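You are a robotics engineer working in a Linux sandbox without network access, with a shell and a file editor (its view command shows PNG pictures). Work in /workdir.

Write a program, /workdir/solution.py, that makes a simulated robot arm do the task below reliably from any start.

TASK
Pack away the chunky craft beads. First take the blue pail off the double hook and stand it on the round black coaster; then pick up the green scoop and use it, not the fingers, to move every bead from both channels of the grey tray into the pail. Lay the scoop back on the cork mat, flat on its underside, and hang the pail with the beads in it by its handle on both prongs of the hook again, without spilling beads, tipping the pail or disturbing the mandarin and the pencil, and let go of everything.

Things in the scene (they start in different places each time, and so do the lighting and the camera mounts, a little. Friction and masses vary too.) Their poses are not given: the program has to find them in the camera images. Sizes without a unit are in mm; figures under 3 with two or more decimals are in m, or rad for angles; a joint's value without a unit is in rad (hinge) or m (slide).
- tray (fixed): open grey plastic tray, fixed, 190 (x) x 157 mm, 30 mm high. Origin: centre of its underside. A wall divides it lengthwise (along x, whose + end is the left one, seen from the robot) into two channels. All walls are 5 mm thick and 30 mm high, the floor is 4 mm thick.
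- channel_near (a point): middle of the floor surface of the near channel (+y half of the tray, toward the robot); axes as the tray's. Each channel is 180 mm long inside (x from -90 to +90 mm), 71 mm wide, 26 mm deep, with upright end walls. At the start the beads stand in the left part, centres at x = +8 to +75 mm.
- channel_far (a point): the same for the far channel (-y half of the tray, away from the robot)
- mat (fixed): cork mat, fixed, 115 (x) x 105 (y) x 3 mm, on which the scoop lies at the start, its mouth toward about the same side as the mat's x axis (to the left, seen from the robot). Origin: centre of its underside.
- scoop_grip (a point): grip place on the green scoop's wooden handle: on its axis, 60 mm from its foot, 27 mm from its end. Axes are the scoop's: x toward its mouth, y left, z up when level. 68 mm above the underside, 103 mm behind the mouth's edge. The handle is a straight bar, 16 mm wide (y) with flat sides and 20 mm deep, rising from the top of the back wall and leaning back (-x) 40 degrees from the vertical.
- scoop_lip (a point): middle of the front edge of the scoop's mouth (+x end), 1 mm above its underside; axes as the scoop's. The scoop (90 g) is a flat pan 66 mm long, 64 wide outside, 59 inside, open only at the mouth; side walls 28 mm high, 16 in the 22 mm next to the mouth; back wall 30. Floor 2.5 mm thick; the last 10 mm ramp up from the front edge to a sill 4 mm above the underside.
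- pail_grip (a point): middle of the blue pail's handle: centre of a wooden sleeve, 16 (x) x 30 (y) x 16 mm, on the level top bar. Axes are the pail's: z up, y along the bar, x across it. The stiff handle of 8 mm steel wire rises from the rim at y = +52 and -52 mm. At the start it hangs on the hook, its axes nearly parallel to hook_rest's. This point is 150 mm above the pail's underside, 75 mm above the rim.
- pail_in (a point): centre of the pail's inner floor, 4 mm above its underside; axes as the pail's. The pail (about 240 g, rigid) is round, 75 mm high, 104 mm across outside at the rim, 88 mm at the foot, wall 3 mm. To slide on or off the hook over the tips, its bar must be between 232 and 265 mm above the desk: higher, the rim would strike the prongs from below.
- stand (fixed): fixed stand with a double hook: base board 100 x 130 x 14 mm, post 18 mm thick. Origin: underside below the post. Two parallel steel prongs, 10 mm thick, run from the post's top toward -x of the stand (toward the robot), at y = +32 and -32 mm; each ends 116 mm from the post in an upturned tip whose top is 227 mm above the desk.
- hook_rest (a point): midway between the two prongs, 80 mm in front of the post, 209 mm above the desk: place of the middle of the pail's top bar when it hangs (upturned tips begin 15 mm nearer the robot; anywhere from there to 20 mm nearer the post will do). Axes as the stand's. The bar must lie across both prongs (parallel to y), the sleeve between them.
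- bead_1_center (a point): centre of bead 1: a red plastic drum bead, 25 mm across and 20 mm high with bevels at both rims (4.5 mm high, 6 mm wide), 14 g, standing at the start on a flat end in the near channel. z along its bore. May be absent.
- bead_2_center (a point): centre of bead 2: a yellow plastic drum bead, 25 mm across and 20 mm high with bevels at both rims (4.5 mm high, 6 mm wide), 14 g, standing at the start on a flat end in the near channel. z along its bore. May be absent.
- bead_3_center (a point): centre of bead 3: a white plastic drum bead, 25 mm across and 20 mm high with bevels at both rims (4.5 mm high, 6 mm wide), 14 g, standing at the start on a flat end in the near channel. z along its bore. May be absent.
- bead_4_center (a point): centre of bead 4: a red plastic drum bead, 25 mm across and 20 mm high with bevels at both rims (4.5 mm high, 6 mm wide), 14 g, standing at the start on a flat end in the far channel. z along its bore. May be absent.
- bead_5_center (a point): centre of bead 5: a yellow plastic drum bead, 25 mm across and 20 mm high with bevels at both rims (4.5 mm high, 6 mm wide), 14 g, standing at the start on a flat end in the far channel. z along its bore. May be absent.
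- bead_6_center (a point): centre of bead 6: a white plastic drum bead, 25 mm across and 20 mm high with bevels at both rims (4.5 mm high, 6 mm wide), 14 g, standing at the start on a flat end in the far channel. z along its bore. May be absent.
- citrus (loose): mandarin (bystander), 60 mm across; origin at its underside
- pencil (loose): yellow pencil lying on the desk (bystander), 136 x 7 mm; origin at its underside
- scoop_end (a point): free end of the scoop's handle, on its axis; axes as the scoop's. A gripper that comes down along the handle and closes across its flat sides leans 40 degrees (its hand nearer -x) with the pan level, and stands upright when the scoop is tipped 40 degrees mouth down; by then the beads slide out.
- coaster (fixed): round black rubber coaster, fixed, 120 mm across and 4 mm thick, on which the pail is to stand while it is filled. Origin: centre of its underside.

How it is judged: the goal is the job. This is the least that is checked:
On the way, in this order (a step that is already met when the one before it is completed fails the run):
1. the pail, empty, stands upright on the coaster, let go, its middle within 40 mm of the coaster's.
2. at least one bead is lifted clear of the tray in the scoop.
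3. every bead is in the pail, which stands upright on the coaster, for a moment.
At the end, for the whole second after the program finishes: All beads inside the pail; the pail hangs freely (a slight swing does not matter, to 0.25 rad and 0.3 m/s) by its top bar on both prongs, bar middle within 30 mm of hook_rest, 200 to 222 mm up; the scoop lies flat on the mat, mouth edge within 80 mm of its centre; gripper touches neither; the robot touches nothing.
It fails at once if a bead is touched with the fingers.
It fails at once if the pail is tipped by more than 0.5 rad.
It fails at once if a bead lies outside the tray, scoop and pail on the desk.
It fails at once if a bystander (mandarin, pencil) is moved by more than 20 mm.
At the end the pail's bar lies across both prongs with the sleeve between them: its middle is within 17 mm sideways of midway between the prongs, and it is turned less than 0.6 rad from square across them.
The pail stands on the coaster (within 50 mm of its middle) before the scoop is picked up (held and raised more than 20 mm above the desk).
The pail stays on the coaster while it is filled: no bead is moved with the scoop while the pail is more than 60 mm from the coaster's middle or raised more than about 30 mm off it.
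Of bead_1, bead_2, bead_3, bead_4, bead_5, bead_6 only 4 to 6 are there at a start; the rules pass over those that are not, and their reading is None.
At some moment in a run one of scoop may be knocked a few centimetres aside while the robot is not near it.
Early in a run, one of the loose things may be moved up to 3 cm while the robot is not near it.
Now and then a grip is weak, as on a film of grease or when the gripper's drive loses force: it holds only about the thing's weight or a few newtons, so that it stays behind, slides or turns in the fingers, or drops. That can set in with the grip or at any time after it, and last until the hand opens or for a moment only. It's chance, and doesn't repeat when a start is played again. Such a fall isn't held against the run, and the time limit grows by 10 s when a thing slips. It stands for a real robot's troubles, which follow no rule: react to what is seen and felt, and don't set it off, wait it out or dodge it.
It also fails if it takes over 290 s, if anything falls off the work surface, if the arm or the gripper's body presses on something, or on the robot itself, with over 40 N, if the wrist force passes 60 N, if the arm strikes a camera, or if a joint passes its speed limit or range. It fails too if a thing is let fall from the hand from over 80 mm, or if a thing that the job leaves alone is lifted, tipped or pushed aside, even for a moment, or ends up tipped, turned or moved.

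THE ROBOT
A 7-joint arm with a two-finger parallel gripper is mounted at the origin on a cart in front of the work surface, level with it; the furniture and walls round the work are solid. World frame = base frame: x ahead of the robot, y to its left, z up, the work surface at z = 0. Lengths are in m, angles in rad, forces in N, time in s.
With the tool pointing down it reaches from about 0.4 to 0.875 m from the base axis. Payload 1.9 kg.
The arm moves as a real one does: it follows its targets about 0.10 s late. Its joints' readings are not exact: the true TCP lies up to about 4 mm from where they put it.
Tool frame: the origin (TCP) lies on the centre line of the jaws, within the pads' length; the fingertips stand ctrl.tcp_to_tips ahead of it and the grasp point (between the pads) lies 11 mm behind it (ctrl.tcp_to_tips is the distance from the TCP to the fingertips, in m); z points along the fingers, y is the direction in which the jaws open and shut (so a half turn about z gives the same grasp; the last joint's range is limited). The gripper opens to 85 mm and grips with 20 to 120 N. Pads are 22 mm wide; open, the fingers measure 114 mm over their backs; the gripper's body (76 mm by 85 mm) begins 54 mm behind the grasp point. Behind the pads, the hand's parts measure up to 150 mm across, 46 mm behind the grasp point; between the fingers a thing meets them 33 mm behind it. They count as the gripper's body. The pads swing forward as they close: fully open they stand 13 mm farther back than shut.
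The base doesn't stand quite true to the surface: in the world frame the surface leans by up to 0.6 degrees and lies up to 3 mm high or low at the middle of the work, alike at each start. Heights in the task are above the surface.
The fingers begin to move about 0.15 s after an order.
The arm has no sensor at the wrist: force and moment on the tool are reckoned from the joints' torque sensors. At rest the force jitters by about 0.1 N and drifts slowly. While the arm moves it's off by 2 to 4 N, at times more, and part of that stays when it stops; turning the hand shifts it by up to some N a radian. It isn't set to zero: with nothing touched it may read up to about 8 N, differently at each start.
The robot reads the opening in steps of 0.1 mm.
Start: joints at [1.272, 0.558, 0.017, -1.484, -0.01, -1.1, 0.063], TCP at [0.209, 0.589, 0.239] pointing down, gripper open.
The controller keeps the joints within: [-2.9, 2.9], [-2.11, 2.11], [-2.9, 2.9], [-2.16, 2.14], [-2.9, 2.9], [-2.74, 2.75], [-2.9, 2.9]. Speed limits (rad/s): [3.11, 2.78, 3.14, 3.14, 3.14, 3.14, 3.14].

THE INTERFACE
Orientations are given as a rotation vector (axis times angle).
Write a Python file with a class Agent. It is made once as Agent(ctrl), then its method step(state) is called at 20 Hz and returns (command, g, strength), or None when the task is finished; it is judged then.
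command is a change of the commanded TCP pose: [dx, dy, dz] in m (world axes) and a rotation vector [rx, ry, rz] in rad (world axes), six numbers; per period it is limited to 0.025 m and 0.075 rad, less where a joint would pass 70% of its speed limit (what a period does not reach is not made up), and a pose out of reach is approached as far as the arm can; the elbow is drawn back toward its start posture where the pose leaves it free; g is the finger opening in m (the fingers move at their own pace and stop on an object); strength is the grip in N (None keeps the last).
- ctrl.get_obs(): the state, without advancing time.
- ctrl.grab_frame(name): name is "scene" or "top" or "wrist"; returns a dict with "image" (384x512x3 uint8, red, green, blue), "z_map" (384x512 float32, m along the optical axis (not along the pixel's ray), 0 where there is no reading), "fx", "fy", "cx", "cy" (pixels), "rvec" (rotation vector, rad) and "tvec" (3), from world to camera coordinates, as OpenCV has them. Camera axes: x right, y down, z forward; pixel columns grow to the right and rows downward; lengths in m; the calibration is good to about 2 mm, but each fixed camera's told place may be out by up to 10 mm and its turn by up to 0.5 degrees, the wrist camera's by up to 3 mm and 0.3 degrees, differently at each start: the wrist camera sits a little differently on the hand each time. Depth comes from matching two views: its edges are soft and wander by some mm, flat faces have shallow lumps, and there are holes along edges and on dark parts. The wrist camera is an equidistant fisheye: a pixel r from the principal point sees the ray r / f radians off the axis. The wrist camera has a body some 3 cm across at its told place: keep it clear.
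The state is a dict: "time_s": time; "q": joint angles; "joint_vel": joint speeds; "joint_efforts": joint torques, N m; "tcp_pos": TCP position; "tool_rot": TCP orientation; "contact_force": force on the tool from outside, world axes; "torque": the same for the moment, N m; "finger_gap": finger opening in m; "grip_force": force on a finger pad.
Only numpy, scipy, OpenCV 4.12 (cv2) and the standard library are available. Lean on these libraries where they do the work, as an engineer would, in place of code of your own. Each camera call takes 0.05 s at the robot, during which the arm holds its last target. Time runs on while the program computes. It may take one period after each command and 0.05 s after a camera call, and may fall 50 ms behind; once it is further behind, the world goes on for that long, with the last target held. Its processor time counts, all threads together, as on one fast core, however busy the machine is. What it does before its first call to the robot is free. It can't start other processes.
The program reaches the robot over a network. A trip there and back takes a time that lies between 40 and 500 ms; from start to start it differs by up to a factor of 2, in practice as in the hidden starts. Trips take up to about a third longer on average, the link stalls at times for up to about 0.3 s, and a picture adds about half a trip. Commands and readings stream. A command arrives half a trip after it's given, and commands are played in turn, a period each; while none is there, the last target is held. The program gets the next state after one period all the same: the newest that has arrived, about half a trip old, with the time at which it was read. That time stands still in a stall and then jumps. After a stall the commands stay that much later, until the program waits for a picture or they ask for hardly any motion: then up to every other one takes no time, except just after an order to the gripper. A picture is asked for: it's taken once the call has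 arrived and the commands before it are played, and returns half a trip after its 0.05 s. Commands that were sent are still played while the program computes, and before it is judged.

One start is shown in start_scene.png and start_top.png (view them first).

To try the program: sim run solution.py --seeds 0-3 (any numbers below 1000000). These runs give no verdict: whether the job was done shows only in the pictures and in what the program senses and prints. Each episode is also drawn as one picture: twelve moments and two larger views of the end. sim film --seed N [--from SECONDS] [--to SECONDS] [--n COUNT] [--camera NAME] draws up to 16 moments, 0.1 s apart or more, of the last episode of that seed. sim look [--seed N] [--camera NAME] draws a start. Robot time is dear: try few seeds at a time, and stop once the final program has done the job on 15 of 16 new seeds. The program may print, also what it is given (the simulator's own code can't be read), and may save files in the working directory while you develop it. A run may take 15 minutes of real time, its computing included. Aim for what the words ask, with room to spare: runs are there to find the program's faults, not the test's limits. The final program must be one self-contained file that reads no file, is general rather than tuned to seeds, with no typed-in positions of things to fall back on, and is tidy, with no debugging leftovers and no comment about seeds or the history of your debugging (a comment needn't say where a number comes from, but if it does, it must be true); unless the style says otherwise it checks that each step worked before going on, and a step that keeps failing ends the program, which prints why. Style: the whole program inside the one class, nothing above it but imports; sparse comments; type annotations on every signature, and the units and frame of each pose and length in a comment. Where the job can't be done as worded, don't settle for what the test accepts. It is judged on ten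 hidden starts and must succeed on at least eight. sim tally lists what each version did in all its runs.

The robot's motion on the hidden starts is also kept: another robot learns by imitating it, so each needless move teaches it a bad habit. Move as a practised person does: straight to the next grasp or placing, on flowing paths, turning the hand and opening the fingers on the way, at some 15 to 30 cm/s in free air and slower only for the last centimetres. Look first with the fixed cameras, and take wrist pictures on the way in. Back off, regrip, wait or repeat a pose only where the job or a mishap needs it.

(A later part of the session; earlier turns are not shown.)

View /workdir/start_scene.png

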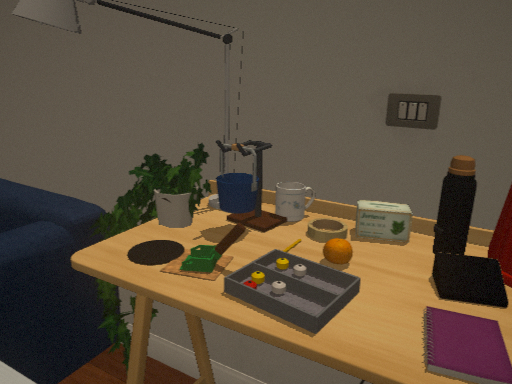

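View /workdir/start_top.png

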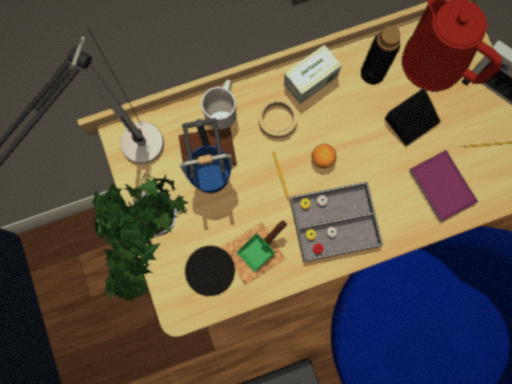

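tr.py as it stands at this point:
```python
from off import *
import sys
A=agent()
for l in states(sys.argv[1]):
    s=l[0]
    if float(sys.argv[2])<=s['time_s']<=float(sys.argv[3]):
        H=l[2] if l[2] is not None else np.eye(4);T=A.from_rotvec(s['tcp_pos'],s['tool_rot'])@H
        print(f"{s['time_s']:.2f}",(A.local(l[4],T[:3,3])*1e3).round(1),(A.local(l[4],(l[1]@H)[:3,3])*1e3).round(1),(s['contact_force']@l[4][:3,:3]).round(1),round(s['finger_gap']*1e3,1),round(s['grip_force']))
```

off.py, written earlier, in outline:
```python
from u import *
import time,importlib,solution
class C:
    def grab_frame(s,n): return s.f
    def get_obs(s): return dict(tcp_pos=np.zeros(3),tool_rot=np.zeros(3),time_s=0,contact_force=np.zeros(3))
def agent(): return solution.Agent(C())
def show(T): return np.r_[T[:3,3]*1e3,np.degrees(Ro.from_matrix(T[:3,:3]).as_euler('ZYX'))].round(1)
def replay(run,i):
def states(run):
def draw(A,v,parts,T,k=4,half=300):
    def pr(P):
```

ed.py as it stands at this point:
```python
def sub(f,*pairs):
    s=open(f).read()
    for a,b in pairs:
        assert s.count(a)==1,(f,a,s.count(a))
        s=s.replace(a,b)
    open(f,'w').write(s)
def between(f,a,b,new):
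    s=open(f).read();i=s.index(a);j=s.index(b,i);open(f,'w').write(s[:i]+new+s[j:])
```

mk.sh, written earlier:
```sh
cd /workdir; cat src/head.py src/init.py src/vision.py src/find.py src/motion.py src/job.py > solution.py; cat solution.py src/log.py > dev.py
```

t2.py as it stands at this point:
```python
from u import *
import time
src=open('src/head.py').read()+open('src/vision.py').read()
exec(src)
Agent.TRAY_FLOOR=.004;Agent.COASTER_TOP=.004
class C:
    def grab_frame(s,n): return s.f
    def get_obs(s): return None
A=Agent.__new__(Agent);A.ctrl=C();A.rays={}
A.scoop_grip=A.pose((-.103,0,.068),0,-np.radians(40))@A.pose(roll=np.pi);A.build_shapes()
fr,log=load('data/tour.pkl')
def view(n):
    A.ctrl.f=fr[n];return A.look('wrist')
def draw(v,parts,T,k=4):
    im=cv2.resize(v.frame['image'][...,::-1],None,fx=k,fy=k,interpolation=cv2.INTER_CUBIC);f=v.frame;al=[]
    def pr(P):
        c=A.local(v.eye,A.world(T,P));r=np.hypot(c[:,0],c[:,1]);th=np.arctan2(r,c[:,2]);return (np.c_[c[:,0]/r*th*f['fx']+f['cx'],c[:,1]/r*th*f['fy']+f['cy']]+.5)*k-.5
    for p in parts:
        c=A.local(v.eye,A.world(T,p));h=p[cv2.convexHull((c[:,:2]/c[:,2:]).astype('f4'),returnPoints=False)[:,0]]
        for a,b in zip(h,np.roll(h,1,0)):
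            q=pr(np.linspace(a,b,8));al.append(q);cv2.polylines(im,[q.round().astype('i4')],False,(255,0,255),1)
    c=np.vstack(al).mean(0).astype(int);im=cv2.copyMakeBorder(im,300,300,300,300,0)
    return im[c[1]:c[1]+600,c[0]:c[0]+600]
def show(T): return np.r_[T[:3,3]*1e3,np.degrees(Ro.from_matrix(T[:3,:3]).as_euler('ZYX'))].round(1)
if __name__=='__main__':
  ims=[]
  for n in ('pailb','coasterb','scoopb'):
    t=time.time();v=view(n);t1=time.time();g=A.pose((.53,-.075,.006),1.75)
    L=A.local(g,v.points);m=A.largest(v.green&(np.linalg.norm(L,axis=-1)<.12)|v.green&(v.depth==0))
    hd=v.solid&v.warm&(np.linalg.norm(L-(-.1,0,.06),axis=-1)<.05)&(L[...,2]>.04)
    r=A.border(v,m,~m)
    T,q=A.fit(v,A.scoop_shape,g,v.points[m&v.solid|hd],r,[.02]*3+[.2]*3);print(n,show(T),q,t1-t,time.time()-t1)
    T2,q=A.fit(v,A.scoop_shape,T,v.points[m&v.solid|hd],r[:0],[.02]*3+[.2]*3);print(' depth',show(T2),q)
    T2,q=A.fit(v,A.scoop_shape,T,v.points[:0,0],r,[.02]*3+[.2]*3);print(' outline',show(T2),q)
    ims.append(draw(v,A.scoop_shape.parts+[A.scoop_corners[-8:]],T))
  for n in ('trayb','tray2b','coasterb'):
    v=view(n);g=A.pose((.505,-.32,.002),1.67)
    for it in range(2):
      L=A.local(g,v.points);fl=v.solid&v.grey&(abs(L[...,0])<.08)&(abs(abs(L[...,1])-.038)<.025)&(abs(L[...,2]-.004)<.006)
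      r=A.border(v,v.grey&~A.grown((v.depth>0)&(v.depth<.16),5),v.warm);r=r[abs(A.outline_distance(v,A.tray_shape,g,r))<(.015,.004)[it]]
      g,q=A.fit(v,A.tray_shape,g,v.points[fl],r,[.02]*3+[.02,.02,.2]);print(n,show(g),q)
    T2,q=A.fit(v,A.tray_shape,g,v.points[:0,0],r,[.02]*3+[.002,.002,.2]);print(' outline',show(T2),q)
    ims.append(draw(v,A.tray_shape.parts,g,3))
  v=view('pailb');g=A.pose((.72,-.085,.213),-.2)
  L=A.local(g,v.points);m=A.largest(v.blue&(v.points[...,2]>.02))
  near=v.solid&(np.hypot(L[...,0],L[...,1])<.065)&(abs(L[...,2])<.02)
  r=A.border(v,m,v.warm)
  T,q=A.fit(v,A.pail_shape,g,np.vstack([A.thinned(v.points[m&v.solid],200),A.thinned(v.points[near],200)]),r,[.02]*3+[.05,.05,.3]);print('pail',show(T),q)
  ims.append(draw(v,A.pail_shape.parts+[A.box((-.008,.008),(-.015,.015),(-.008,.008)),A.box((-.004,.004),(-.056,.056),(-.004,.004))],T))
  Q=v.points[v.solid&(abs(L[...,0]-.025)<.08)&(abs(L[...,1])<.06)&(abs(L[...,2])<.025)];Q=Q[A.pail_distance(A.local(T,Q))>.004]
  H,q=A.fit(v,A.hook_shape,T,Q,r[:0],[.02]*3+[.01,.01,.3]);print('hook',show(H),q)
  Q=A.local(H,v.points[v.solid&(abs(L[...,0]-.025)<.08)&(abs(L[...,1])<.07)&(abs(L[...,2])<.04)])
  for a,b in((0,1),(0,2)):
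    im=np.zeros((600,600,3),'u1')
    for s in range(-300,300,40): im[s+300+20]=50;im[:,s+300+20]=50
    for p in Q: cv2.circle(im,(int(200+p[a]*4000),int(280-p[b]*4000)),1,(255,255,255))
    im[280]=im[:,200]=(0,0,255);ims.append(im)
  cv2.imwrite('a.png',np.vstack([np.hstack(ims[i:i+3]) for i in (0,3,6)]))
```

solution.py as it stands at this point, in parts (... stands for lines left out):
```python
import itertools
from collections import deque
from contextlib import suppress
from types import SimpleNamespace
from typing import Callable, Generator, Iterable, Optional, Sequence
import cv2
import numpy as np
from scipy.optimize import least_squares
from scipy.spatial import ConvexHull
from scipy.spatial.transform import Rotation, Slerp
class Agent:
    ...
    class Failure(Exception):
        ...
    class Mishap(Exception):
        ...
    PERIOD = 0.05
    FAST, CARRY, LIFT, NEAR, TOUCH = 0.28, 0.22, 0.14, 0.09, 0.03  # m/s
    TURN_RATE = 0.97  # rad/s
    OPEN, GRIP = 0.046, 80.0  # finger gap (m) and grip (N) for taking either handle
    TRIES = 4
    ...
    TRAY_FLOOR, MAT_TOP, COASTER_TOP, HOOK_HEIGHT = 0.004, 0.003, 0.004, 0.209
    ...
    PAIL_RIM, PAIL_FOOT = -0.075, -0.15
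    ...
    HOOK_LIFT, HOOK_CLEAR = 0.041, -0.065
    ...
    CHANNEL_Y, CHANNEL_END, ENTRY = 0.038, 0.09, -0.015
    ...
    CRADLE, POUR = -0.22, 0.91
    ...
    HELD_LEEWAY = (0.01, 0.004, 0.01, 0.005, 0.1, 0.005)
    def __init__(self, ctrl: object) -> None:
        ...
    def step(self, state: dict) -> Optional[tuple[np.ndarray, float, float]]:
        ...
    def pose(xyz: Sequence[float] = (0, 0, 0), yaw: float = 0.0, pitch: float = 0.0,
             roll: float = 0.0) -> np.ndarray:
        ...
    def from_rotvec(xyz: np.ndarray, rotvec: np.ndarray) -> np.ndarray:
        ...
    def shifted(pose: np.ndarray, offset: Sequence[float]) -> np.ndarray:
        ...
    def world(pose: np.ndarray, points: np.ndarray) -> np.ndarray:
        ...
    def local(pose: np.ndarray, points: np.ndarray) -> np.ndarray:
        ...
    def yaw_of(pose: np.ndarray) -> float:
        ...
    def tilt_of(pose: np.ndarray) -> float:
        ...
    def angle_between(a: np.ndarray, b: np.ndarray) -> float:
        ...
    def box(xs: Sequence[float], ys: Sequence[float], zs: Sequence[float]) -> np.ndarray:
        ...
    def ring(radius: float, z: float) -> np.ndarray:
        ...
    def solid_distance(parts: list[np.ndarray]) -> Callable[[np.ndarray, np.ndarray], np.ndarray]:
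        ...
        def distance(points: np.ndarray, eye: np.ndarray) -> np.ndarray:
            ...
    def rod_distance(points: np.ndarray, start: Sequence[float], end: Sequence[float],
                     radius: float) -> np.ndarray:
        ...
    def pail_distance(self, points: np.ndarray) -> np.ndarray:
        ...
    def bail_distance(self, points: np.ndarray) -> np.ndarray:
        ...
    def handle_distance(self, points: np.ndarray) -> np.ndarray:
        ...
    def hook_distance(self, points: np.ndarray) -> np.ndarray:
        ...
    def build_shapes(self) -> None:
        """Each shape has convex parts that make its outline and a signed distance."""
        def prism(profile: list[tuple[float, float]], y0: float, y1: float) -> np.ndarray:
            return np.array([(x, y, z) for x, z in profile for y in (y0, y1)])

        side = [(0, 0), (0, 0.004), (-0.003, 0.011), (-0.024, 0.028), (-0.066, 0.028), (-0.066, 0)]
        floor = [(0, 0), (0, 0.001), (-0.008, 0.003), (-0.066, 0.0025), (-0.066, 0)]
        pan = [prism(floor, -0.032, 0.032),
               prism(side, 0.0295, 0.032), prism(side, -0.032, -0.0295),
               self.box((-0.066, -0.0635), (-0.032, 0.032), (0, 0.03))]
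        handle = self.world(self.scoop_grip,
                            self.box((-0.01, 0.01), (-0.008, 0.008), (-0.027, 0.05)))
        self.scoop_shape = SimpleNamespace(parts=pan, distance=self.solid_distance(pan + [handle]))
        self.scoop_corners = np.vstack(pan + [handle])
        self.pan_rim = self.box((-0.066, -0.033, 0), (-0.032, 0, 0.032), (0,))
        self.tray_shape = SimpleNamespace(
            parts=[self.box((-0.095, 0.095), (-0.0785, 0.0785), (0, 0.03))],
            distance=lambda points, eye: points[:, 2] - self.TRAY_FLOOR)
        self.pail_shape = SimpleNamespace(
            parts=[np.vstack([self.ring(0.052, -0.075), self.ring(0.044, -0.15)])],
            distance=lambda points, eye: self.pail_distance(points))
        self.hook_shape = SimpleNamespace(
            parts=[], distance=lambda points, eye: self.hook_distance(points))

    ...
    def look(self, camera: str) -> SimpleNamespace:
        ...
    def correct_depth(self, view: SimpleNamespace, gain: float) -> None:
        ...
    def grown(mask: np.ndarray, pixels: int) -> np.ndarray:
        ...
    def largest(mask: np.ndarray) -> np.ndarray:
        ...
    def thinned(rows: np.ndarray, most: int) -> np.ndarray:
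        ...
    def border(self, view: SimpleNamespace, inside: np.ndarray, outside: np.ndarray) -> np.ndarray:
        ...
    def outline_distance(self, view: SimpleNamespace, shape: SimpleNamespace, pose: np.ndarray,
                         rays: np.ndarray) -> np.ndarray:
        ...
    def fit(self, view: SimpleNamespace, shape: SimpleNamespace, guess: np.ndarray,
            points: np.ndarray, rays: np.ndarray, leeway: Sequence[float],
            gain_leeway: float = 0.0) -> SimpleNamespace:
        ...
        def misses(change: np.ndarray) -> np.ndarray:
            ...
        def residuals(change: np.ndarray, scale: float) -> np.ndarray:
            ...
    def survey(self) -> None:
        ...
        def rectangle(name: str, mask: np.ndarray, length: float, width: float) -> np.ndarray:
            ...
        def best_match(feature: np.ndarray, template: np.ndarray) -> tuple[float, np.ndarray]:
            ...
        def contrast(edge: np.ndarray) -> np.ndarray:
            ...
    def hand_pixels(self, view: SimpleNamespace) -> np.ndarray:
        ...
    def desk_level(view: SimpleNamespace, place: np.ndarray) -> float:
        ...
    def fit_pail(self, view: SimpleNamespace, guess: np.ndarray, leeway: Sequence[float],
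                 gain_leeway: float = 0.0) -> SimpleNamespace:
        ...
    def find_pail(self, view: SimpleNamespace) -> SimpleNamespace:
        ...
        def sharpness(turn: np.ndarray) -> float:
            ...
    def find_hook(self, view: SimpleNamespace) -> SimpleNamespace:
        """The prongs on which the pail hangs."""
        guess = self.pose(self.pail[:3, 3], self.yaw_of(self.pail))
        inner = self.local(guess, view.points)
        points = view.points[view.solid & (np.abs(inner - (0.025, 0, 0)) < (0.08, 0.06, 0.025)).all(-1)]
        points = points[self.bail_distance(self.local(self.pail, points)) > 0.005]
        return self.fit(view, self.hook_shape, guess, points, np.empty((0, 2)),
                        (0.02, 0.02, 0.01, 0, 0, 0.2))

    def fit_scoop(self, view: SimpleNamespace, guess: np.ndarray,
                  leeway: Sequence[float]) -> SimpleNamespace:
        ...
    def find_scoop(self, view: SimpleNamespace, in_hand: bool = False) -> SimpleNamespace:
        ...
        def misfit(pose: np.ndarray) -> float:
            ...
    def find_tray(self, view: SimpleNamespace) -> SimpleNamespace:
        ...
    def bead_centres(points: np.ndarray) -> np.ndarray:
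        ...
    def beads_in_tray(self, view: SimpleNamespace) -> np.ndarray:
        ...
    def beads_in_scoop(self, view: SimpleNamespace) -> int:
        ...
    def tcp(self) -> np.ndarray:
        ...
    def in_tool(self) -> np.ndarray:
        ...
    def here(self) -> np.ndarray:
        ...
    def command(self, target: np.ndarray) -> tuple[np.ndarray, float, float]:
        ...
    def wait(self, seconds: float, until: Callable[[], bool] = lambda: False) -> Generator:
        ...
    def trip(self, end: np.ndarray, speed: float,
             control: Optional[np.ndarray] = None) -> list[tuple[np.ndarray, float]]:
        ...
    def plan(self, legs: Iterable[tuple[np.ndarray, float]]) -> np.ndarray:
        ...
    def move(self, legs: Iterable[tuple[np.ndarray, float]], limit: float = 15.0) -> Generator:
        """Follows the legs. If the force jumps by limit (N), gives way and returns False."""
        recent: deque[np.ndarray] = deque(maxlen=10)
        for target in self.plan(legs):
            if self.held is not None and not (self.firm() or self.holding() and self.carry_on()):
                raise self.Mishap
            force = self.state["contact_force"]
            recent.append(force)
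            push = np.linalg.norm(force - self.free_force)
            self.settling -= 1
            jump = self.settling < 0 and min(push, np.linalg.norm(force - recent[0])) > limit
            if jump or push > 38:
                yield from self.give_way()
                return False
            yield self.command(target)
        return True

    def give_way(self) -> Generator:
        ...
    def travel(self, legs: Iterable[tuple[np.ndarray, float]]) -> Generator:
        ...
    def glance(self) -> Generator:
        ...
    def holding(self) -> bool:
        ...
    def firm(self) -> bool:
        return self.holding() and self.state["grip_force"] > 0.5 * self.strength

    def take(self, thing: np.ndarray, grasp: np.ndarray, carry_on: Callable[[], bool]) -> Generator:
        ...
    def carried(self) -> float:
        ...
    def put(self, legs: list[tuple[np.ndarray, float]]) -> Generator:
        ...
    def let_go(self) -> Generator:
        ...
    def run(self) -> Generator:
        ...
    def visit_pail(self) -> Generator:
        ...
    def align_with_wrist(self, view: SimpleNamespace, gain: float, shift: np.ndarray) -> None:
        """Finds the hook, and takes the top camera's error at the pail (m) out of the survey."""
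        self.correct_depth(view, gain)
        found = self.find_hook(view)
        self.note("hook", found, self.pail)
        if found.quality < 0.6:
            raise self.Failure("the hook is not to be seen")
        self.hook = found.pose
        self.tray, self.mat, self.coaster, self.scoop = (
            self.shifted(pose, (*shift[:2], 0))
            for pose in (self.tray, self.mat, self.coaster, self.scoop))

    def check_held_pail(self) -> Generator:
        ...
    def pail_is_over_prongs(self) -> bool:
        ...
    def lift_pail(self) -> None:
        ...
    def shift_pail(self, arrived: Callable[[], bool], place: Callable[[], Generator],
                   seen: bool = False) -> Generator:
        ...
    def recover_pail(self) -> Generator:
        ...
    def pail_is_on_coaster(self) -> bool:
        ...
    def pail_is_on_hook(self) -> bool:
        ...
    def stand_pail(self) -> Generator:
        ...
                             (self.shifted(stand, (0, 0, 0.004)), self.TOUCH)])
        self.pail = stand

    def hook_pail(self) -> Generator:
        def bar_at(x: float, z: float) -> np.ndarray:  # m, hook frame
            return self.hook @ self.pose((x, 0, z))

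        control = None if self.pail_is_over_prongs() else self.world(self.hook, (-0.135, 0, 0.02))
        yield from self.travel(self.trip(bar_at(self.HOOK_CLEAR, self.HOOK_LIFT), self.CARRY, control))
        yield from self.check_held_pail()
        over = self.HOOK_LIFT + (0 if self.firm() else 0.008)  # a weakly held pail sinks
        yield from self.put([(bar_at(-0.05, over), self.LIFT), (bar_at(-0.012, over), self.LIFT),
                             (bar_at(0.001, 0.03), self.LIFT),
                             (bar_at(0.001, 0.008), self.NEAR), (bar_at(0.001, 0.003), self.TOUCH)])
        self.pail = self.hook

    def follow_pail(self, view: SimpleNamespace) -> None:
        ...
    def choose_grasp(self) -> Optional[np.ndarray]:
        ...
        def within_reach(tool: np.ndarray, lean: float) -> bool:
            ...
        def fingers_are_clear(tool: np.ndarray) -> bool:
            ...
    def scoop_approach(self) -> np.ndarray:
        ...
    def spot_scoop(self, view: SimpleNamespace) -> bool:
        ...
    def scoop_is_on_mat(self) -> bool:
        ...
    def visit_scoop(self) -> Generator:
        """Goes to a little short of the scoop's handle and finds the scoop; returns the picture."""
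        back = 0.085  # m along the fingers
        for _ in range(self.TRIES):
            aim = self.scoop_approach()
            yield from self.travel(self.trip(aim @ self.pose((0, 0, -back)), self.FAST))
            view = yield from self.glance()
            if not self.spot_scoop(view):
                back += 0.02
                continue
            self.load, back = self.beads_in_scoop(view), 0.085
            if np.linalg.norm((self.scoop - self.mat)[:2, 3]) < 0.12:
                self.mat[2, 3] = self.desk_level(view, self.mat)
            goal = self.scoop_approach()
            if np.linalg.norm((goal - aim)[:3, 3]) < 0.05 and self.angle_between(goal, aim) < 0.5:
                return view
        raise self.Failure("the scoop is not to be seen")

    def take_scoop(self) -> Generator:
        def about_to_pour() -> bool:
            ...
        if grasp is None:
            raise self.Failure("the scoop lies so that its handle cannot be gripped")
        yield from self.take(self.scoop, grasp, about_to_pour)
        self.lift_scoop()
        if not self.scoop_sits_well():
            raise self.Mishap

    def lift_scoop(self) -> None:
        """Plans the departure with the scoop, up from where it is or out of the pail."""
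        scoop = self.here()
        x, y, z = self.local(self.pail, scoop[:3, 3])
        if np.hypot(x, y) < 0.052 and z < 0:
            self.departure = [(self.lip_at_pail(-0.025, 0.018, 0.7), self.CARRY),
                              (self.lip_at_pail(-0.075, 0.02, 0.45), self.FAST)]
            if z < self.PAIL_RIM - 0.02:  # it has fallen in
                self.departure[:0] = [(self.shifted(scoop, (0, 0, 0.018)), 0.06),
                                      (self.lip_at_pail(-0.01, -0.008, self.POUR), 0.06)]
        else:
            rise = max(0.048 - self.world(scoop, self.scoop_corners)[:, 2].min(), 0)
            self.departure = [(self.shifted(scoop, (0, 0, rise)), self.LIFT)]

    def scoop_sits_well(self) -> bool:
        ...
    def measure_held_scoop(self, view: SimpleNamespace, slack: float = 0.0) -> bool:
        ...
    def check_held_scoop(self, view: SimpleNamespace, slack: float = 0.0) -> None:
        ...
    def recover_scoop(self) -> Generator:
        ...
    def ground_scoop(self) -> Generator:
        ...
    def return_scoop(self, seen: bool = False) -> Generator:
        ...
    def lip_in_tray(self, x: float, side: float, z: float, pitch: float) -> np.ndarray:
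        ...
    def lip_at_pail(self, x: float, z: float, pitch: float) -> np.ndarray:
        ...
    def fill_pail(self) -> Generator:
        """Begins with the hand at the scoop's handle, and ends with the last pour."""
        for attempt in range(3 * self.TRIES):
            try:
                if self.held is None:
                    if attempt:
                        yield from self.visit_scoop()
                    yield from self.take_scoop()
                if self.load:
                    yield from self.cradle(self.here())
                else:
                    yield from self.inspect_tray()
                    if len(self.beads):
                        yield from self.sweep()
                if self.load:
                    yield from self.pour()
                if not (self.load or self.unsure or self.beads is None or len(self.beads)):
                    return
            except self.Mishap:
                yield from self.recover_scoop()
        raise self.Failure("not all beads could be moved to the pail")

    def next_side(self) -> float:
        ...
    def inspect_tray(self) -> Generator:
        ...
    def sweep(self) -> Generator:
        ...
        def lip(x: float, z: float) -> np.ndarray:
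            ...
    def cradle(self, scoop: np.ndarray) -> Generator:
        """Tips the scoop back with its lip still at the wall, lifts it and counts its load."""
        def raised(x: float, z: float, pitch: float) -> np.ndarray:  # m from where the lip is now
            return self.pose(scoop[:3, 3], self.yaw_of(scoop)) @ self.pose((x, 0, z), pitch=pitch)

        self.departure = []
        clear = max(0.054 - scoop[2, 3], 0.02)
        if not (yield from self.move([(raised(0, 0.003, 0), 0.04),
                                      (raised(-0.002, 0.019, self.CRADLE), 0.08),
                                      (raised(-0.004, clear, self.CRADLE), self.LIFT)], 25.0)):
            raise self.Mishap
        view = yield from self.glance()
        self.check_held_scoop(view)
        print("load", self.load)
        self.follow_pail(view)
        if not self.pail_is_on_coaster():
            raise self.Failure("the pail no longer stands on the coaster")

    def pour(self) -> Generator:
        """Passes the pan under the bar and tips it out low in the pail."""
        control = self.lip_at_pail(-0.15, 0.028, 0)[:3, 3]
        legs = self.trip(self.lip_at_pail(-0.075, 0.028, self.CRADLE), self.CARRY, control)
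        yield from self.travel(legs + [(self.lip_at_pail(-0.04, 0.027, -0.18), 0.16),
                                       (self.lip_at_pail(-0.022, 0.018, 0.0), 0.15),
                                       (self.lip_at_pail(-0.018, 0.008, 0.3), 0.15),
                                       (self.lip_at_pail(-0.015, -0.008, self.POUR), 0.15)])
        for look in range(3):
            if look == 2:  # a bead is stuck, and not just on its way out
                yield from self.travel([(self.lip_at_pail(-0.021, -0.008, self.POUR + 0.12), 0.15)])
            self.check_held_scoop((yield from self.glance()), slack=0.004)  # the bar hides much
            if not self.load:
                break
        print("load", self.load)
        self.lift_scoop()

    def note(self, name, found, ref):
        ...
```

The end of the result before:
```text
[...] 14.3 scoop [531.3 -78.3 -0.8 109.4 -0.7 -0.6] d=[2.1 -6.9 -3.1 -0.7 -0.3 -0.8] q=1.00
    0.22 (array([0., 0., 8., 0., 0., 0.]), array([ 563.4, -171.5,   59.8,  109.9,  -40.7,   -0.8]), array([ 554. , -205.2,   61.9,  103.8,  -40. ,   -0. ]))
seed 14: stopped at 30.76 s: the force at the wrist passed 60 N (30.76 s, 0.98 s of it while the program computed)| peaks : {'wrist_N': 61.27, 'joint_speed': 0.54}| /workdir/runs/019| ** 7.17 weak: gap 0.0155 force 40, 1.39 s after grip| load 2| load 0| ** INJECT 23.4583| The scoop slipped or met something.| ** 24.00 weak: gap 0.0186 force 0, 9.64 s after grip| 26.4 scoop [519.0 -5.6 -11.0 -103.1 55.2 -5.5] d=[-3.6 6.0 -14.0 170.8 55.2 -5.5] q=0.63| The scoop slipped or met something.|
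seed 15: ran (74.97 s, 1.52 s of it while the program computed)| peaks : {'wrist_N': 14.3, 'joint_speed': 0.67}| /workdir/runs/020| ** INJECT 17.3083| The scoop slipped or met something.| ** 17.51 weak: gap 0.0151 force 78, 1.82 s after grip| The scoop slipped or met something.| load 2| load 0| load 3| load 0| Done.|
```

```bash
cd /workdir; sed -n 16,30p out_14.txt; sed -n 10,26p out_15.txt; python3 tr.py 019 28.6 31 | awk 'NR%2==0'; sim film --seed 14 --from 27.5 --to 30.8 --n 8 --camera wrist; sim film --seed 15 --from 17 --to 36 --n 16;  python3 -c "
from off import *
A,v=replay('017',6);A.spot_scoop(v)
for faces in (np.pi/2,-np.pi/2):
 for turn in (-.9,-.7,-.5,.5,.7,.9):
  for shy in (0,.012):
   g=A.scoop_grip@A.pose(yaw=faces,pitch=turn)@A.pose((0,0,.008-shy));T=A.scoop@g
   if T[2,2]<-.4:
    x,y,z=A.local(T,A.clutter).T;f=lambda T:(round(np.arccos(-T[2,2]),2),round(A.yaw_of(T@A.pose(roll=np.pi))-np.arctan2(T[1,3],T[0,3]),2))
    print(faces,turn,shy,f(T),f(A.mat@g),np.sum((abs(x)<.014)&(abs(y)<.036)&(z<.01)&(z>-.05)))
"
```

```text
      in scoop [[-0.016, 0.014], [-0.016, -0.016]]
    load 2
    20.7 pail standing [528.5 30.3 153.2 -93.7 -0.3 0.0] d=[-4.6 0.4 -1.8 -0.0 -0.3 0.0] q=1.00
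    23.7 scoop in hand [526.5 23.1 73.2 86.3 49.8 -0.2] d=[1.1 0.2 0.9 0.0 -0.9 0.0] q=0.94
    load 0
    ** INJECT 23.4583
    The scoop slipped or met something.
    ** 24.00 weak: gap 0.0186 force 0, 9.64 s after grip
    26.4 scoop [519.0 -5.6 -11.0 -103.1 55.2 -5.5] d=[-3.6 6.0 -14.0 170.8 55.2 -5.5] q=0.63
    27.9 scoop [529.2 51.1 8.7 84.5 27.9 5.7] d=[14.4 -3.8 21.0 -1.6 -0.7 6.6] q=1.00
      in scoop [[0.001, 0.013]]
    The scoop slipped or met something.
seed 14 drawn, picture: /workdir/pics/film_29_14.png
1 run
    14.1 pail standing [542.3 29.3 151.5 -95.8 -0.8 -1.3] d=[-1.8 1.9 0.4 0.0 -0.8 -1.3] q=1.00
    ** INJECT 17.3083
    17.8 tray [508.4 -317.2 -2.9 92.3 -0.2 0.3] d=[4.8 -4.0 -2.9 0.1 -0.2 0.3] q=1.00
    17.8 scoop in hand [465.0 -336.2 47.9 92.1 12.2 -0.2] d=[0.2 4.7 -4.2 0.1 -0.4 -0.0] q=1.00
    The scoop slipped or met something.
    ** 17.51 weak: gap 0.0151 force 78, 1.82 s after grip
    20.1 scoop [437.4 -356.7 33.2 137.7 0.2 88.6] d=[-19.8 24.1 30.2 45.1 0.2 88.6] q=0.91
    23.1 scoop [438.0 -353.4 36.9 136.0 0.3 89.2] d=[1.8 3.6 3.0 -0.1 -1.6 0.6] q=0.99
    The scoop slipped or met something.
    25.0 scoop in hand [438.3 -350.5 37.3 134.4 0.3 89.1] d=[1.2 -0.4 2.1 0.0 -1.5 0.0] q=1.00
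    31.0 scoop [482.8 -78.9 1.9 88.8 -0.5 0.4] d=[-0.1 -1.2 -1.1 -1.8 -0.5 0.4] q=1.00
    34.8 tray [508.4 -317.0 -2.2 92.3 -0.3 0.5] d=[0.2 -0.1 0.6 0.0 -0.1 0.1] q=1.00
    34.8 scoop in hand [471.2 -330.4 50.4 92.3 12.3 0.2] d=[-0.8 2.0 1.5 -0.0 0.1 0.0] q=1.00
    [[0.06, -0.053], [0.056, -0.021], [0.013, -0.057], [0.012, 0.02], [0.067, 0.056]]
    39.1 scoop in hand [466.1 -232.5 52.3 92.5 -11.8 0.2] d=[-1.0 0.2 -0.6 0.0 0.8 0.1] q=0.96
      in scoop [[-0.021, 0.016], [-0.021, -0.017]]
    load 2
28.68 [283.7 -38.3 162.9] [298.  -45.1 126.5] [ 0.4 -2.   0.2] 46.0 0
28.77 [288.3 -41.7 149.3] [299.8 -44.8 118.1] [ 0.  -1.9 -1.7] 46.0 0
28.89 [293.  -48.5 137. ] [301.  -44.6 112.9] [-0.6 -2.8  1.4] 46.0 0
28.98 [296.2 -48.1 128.2] [301.4 -44.5 110.8] [ 1.5 -3.1 -1.1] 46.0 0
29.08 [299.  -46.1 118.8] [301.5 -44.5 110.5] [ 0.3 -1.7  0.6] 46.0 0
29.18 [300.5 -45.3 113.8] [301.5 -44.5 110.5] [-0.3 -2.4  1.3] 46.0 0
29.28 [301.2 -45.1 111.9] [301.5 -44.5 110.5] [ 0.2 -1.9  1.3] 46.0 0
29.39 [301.5 -45.  111.7] [301.5 -44.5 110.5] [-0.  -2.1  1.4] 46.0 0
29.48 [301.8 -45.  111.6] [301.5 -44.5 110.5] [-0.2 -1.9  1.5] 37.7 0
29.58 [302.1 -44.9 111.5] [301.5 -44.5 110.5] [-0.1 -2.3  1.7] 22.7 0
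29.68 [359.5 -48.3  11. ] [358.6 -47.8   9.8] [-1.  -2.1  4.4] 15.1 78
29.78 [359.6 -48.3  11. ] [358.6 -47.8   9.9] [-1.9 -1.6  4.9] 15.1 78
29.87 [359.7 -48.3  11. ] [358.6 -47.8  10. ] [-2.8 -1.3  5.2] 15.1 78
29.99 [360.2 -48.4  11. ] [358.6 -47.8  10.2] [-4.7 -0.9  6.5] 15.1 78
30.08 [360.5 -48.3  10.7] [358.7 -47.8  10.4] [-6.5 -1.5 11.3] 15.1 79
30.18 [360.8 -48.3  10.6] [358.7 -47.8  10.7] [-5.  -2.1 10.1] 15.1 79
30.28 [361.5 -48.6  11.3] [358.7 -47.8  10.9] [-1.5 -2.9 10.7] 15.1 79
30.38 [361.9 -48.9  12.7] [358.7 -47.8  11.1] [ 1.4 -1.  14.8] 15.1 79
30.48 [362.2 -49.3  13.8] [358.7 -47.8  11.3] [ 1.1 -0.8 26.9] 15.1 81
30.58 [362.6 -49.7  14.5] [360.7 -48.8  13.9] [ 2.  -1.  35.6] 15.1 82
picture: /workdir/pics/part_4_14.png
picture: /workdir/pics/part_5_15.png
20.0 scoop [437.6 -352.1 33.3 133.3 0.2 88.5] d=[-15.1 23.5 30.3 40.7 0.2 88.5] q=0.90
1.5707963267948966 0.5 0 (np.float64(1.05), np.float64(0.66)) (np.float64(0.83), np.float64(0.38)) 122
1.5707963267948966 0.5 0.012 (np.float64(1.05), np.float64(0.65)) (np.float64(0.83), np.float64(0.4)) 36
1.5707963267948966 0.7 0 (np.float64(0.85), np.float64(0.66)) (np.float64(0.94), np.float64(0.38)) 121
1.5707963267948966 0.7 0.012 (np.float64(0.85), np.float64(0.65)) (np.float64(0.94), np.float64(0.4)) 25
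1.5707963267948966 0.9 0 (np.float64(0.65), np.float64(0.66)) (np.float64(1.07), np.float64(0.38)) 142
1.5707963267948966 0.9 0.012 (np.float64(0.65), np.float64(0.65)) (np.float64(1.07), np.float64(0.4)) 20
-1.5707963267948966 -0.9 0 (np.float64(0.65), np.float64(-2.48)) (np.float64(1.07), np.float64(3.52)) 142
-1.5707963267948966 -0.9 0.012 (np.float64(0.65), np.float64(-2.49)) (np.float64(1.07), np.float64(3.54)) 20
-1.5707963267948966 -0.7 0 (np.float64(0.85), np.float64(-2.48)) (np.float64(0.94), np.float64(3.52)) 121
-1.5707963267948966 -0.7 0.012 (np.float64(0.85), np.float64(-2.49)) (np.float64(0.94), np.float64(3.54)) 25
-1.5707963267948966 -0.5 0 (np.float64(1.05), np.float64(-2.48)) (np.float64(0.83), np.float64(3.52)) 122
-1.5707963267948966 -0.5 0.012 (np.float64(1.05), np.float64(-2.49)) (np.float64(0.83), np.float64(3.54)) 36
```

```bash
cd /workdir; python3 - <<'E'
from ed import *
sub('src/motion.py',('''            jump = self.settling < 0 and min(push, np.linalg.norm(force - recent[0])) > limit
            if jump or push > 38:
''','''            jump = min(push, np.linalg.norm(force - recent[0]))
            if push > 36 or (self.settling < 0 and (jump > limit or push > 27)):
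'''),("> 0.5 * self.strength","> 0.7 * self.strength"))
sub('src/vision.py',("        self.hook_shape =",'''        self.coaster_shape = SimpleNamespace(
            parts=[np.vstack([self.ring(0.06, 0), self.ring(0.06, self.COASTER_TOP)])],
            distance=lambda points, eye: points[:, 2] - self.COASTER_TOP)
        self.hook_shape ='''))
sub('src/find.py',('''        return self.fit(view, self.hook_shape, guess, points, np.empty((0, 2)),
                        (0.02, 0.02, 0.01, 0, 0, 0.2))
''','''        fits = []
        for along in (0, -0.02, 0.015):  # the pail may hang off the middle
            fits.append(self.fit(view, self.hook_shape, guess @ self.pose((along, 0, 0)), points,
                                 np.empty((0, 2)), (0.02, 0.02, 0.01, 0, 0, 0.2)))
            if fits[-1].quality > 0.95:
                break
        return max(fits, key=lambda fit: fit.quality)

    def find_coaster(self, view: SimpleNamespace) -> SimpleNamespace:
        away = np.linalg.norm(view.points - self.coaster[:3, 3], axis=-1)
        middle, around = view.solid & (away < 0.035), view.solid & (np.abs(away - 0.1) < 0.02)
        if min(middle.sum(), around.sum()) < 50:
            return SimpleNamespace(pose=self.coaster, gain=1.0, quality=0.0)
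        red = view.image[..., 0]
        dark = red < 0.8 * np.median(red[middle]) + 0.2 * np.median(red[around])
        rays = self.border(view, dark & ~self.grown(view.green, 2), ~dark)
        guess = self.coaster
        for margin in (0.025, 0.005):
            rays = rays[np.abs(self.outline_distance(view, self.coaster_shape, guess, rays)) < margin]
            found = self.fit(view, self.coaster_shape, guess, self.thinned(view.points[middle], 30),
                             rays, (0.03, 0.03, 0.01, 0, 0, 0))
            guess = found.pose
        found.quality *= min(len(rays) / 150, 1)
        return found
'''))
sub('src/job.py',
('''takes the top camera's error at the pail (m) out of the survey."""''','''takes the top camera's error out of the survey.

        That error shows at the coaster or, failing that, in the pail's shift (m).
        """'''),
('''        self.hook = found.pose
''','''        self.hook = found.pose
        found = self.find_coaster(view)
        self.note("coaster", found, self.coaster)
        if found.quality > 0.8:
            shift = (found.pose - self.coaster)[:3, 3]
'''),
("self.trip(bar_at(self.HOOK_CLEAR, self.HOOK_LIFT)","self.trip(bar_at(-0.09, self.HOOK_LIFT)"),
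("self.world(self.hook, (-0.135, 0, 0.02))","self.world(self.hook, (-0.145, 0, 0.02))"),
("            self.load, back = self.beads_in_scoop(view), 0.085\n","            self.load, back = 0 if self.is_in_pail(self.scoop) else self.beads_in_scoop(view), 0.085\n"),
('''        x, y, z = self.local(self.pail, scoop[:3, 3])
        if np.hypot(x, y) < 0.052 and z < 0:
''','''        if self.is_in_pail(scoop):
'''),
("if z < self.PAIL_RIM - 0.02:","if scoop[2, 3] < self.pail[2, 3] + self.PAIL_RIM - 0.02:"),
("    def lift_scoop(",'''    def is_in_pail(self, scoop: np.ndarray) -> bool:
        x, y, z = self.local(self.pail, scoop[:3, 3])
        return np.hypot(x, y) < 0.052 and z < 0

    def lift_scoop('''),
('''        clear = max(0.054 - scoop[2, 3], 0.02)
        if not (yield from self.move([(raised(0, 0.003, 0), 0.04),
                                      (raised(-0.002, 0.019, self.CRADLE), 0.08),
                                      (raised(-0.004, clear, self.CRADLE), self.LIFT)], 25.0)):
            raise self.Mishap
''','''        level = max(0.003, -0.066 * scoop[2, 0])  # the heel must not go down
        yield from self.travel([
            (raised(0, level, 0), 0.04), (raised(-0.002, level + 0.016, self.CRADLE), 0.08),
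            (raised(-0.004, max(0.054 - scoop[2, 3], level + 0.02), self.CRADLE), self.LIFT)])
'''),
('''                if self.load:
                    yield from self.cradle(self.here())
''','''                if self.load and self.is_in_pail(self.here()):
                    yield from self.tip_out([])
                elif self.load:
                    yield from self.cradle(self.here())
'''),
('''        yield from self.travel(legs + [(self.lip_at_pail(-0.04, 0.027, -0.18), 0.16),
                                       (self.lip_at_pail(-0.022, 0.018, 0.0), 0.15),
                                       (self.lip_at_pail(-0.018, 0.008, 0.3), 0.15),
                                       (self.lip_at_pail(-0.015, -0.008, self.POUR), 0.15)])
''','''        yield from self.tip_out(legs + [(self.lip_at_pail(-0.04, 0.027, -0.18), 0.16),
                                        (self.lip_at_pail(-0.022, 0.018, 0.0), 0.15),
                                        (self.lip_at_pail(-0.018, 0.008, 0.3), 0.15)])

    def tip_out(self, legs: list[tuple[np.ndarray, float]]) -> Generator:
        """Follows the legs on into the pouring pose and sees that the scoop is empty."""
        yield from self.travel(legs + [(self.lip_at_pail(-0.015, -0.008, self.POUR), 0.15)])
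'''),
('''                if self.load:
                    yield from self.pour()
''','''                if self.load and not self.is_in_pail(self.here()):
                    yield from self.pour()
'''))
E
sh mk.sh; export OMP_NUM_THREADS=1; python3 -c "
from off import *
for k in range(2,21):
  A,v=replay(f'{k:03d}',2);p=A.find_pail(v);A.correct_depth(v,p.gain);t=time.time();f=A.find_coaster(v);print(k,round(f.quality,2),(f.pose-A.coaster)[:3,3]*1e3,(p.pose-A.pail)[:2,3]*1e3,round(time.time()-t,2))
"; cat solution.py > sv.py; cat >> sv.py <<'E'

import pickle,os,time
B=Agent
class Agent(B):
    def look(s,c):
        v=super().look(c)
        if c=='top': pickle.dump(v.frame,open(f'/workdir/data/top_{time.time_ns()}.pkl','wb'))
        return v
    def run(s):
        s.survey(); print('ok'); return; yield
E
sim run sv.py --seeds 100-123 | grep -vE "peaks|printed" | awk '{print $1,$3,$4,$5,$6,$7,$8,$9}' | grep -v ^seed | sort | uniq -c; cat > t9.py <<'E'
from off import *
import glob
ims=[]
for f in sorted(glob.glob('data/top_*')):
    A=agent();A.ctrl.f=load(f);v=A.look('top')
    try: A.survey()
    except Exception as e: print(f,e);ims.append(cv2.resize(v.frame['image'][...,::-1],(320,320)));continue
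    parts=[A.world(A.pail,A.pail_shape.parts[0]),A.world(A.coaster,A.ring(.06,.004)),A.world(A.mat,A.box((-.0575,.0575),(-.0525,.0525),(0,.003))),A.world(A.tray,A.tray_shape.parts[0]),A.world(A.scoop,A.scoop_shape.parts[0])]
    ims.append(cv2.resize(draw(A,v,parts,np.eye(4),2,290),(320,320),interpolation=cv2.INTER_AREA))
sheet(ims,6,'a.png')
E
python3 t9.py
```

View /workdir/a.png

```text
2 0.68 [-3.7579 -2.9328 -0.3777] [-2.5872 10.6461] 0.06
3 1.0 [-10.8843  -4.1565  -3.1428] [-11.4807  -3.1117] 0.07
4 1.0 [  1.2507 -15.4055  -2.6039] [  6.2761 -14.552 ] 0.05
5 0.97 [-8.7096 -1.5297 -0.8667] [-7.0862  0.438 ] 0.05
6 0.88 [-9.7626 -0.4328 -5.3141] [-4.1243 -1.8034] 0.12
7 1.0 [ 4.635  -1.8106 -5.3371] [ 7.8486 -1.3845] 0.06
8 1.0 [-3.7304  1.9143 -1.2077] [-5.2232  2.5348] 0.06
9 0.97 [-1.1002  3.4241 -6.9074] [1.9356 2.956 ] 0.05
10 0.95 [-4.4409  3.6281 -4.9412] [-2.4785  3.8894] 0.11
11 0.99 [-12.2106  -3.6558  -1.7484] [-10.2169  -2.0761] 0.05
12 0.97 [-5.9703 -6.6929 -3.6487] [-1.9896 -5.4506] 0.09
13 1.0 [11.7956 -1.9377 -5.2982] [12.7537 -0.128 ] 0.07
14 1.0 [-5.0001 -4.541  -0.5373] [-2.3743 -5.3574] 0.07
15 0.99 [-11.6183  -4.6745  -3.3382] [-10.6915  -4.0937] 0.05
16 0.99 [ -0.2366 -10.3287  -0.9745] [  1.7915 -12.2953] 0.07
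17 0.96 [-6.7368 -4.9546 -4.6479] [-8.1865 -6.5113] 0.06
18 1.0 [ 2.6109  7.2481 -2.5434] [4.0124 6.4006] 0.07
19 0.99 [ -0.2366 -10.3287  -0.9745] [  1.7915 -12.2953] 0.05
20 0.96 [-6.8863 -4.8957 -5.0447] [-7.8026 -6.3257] 0.04
      1 24       
     24 ok
```

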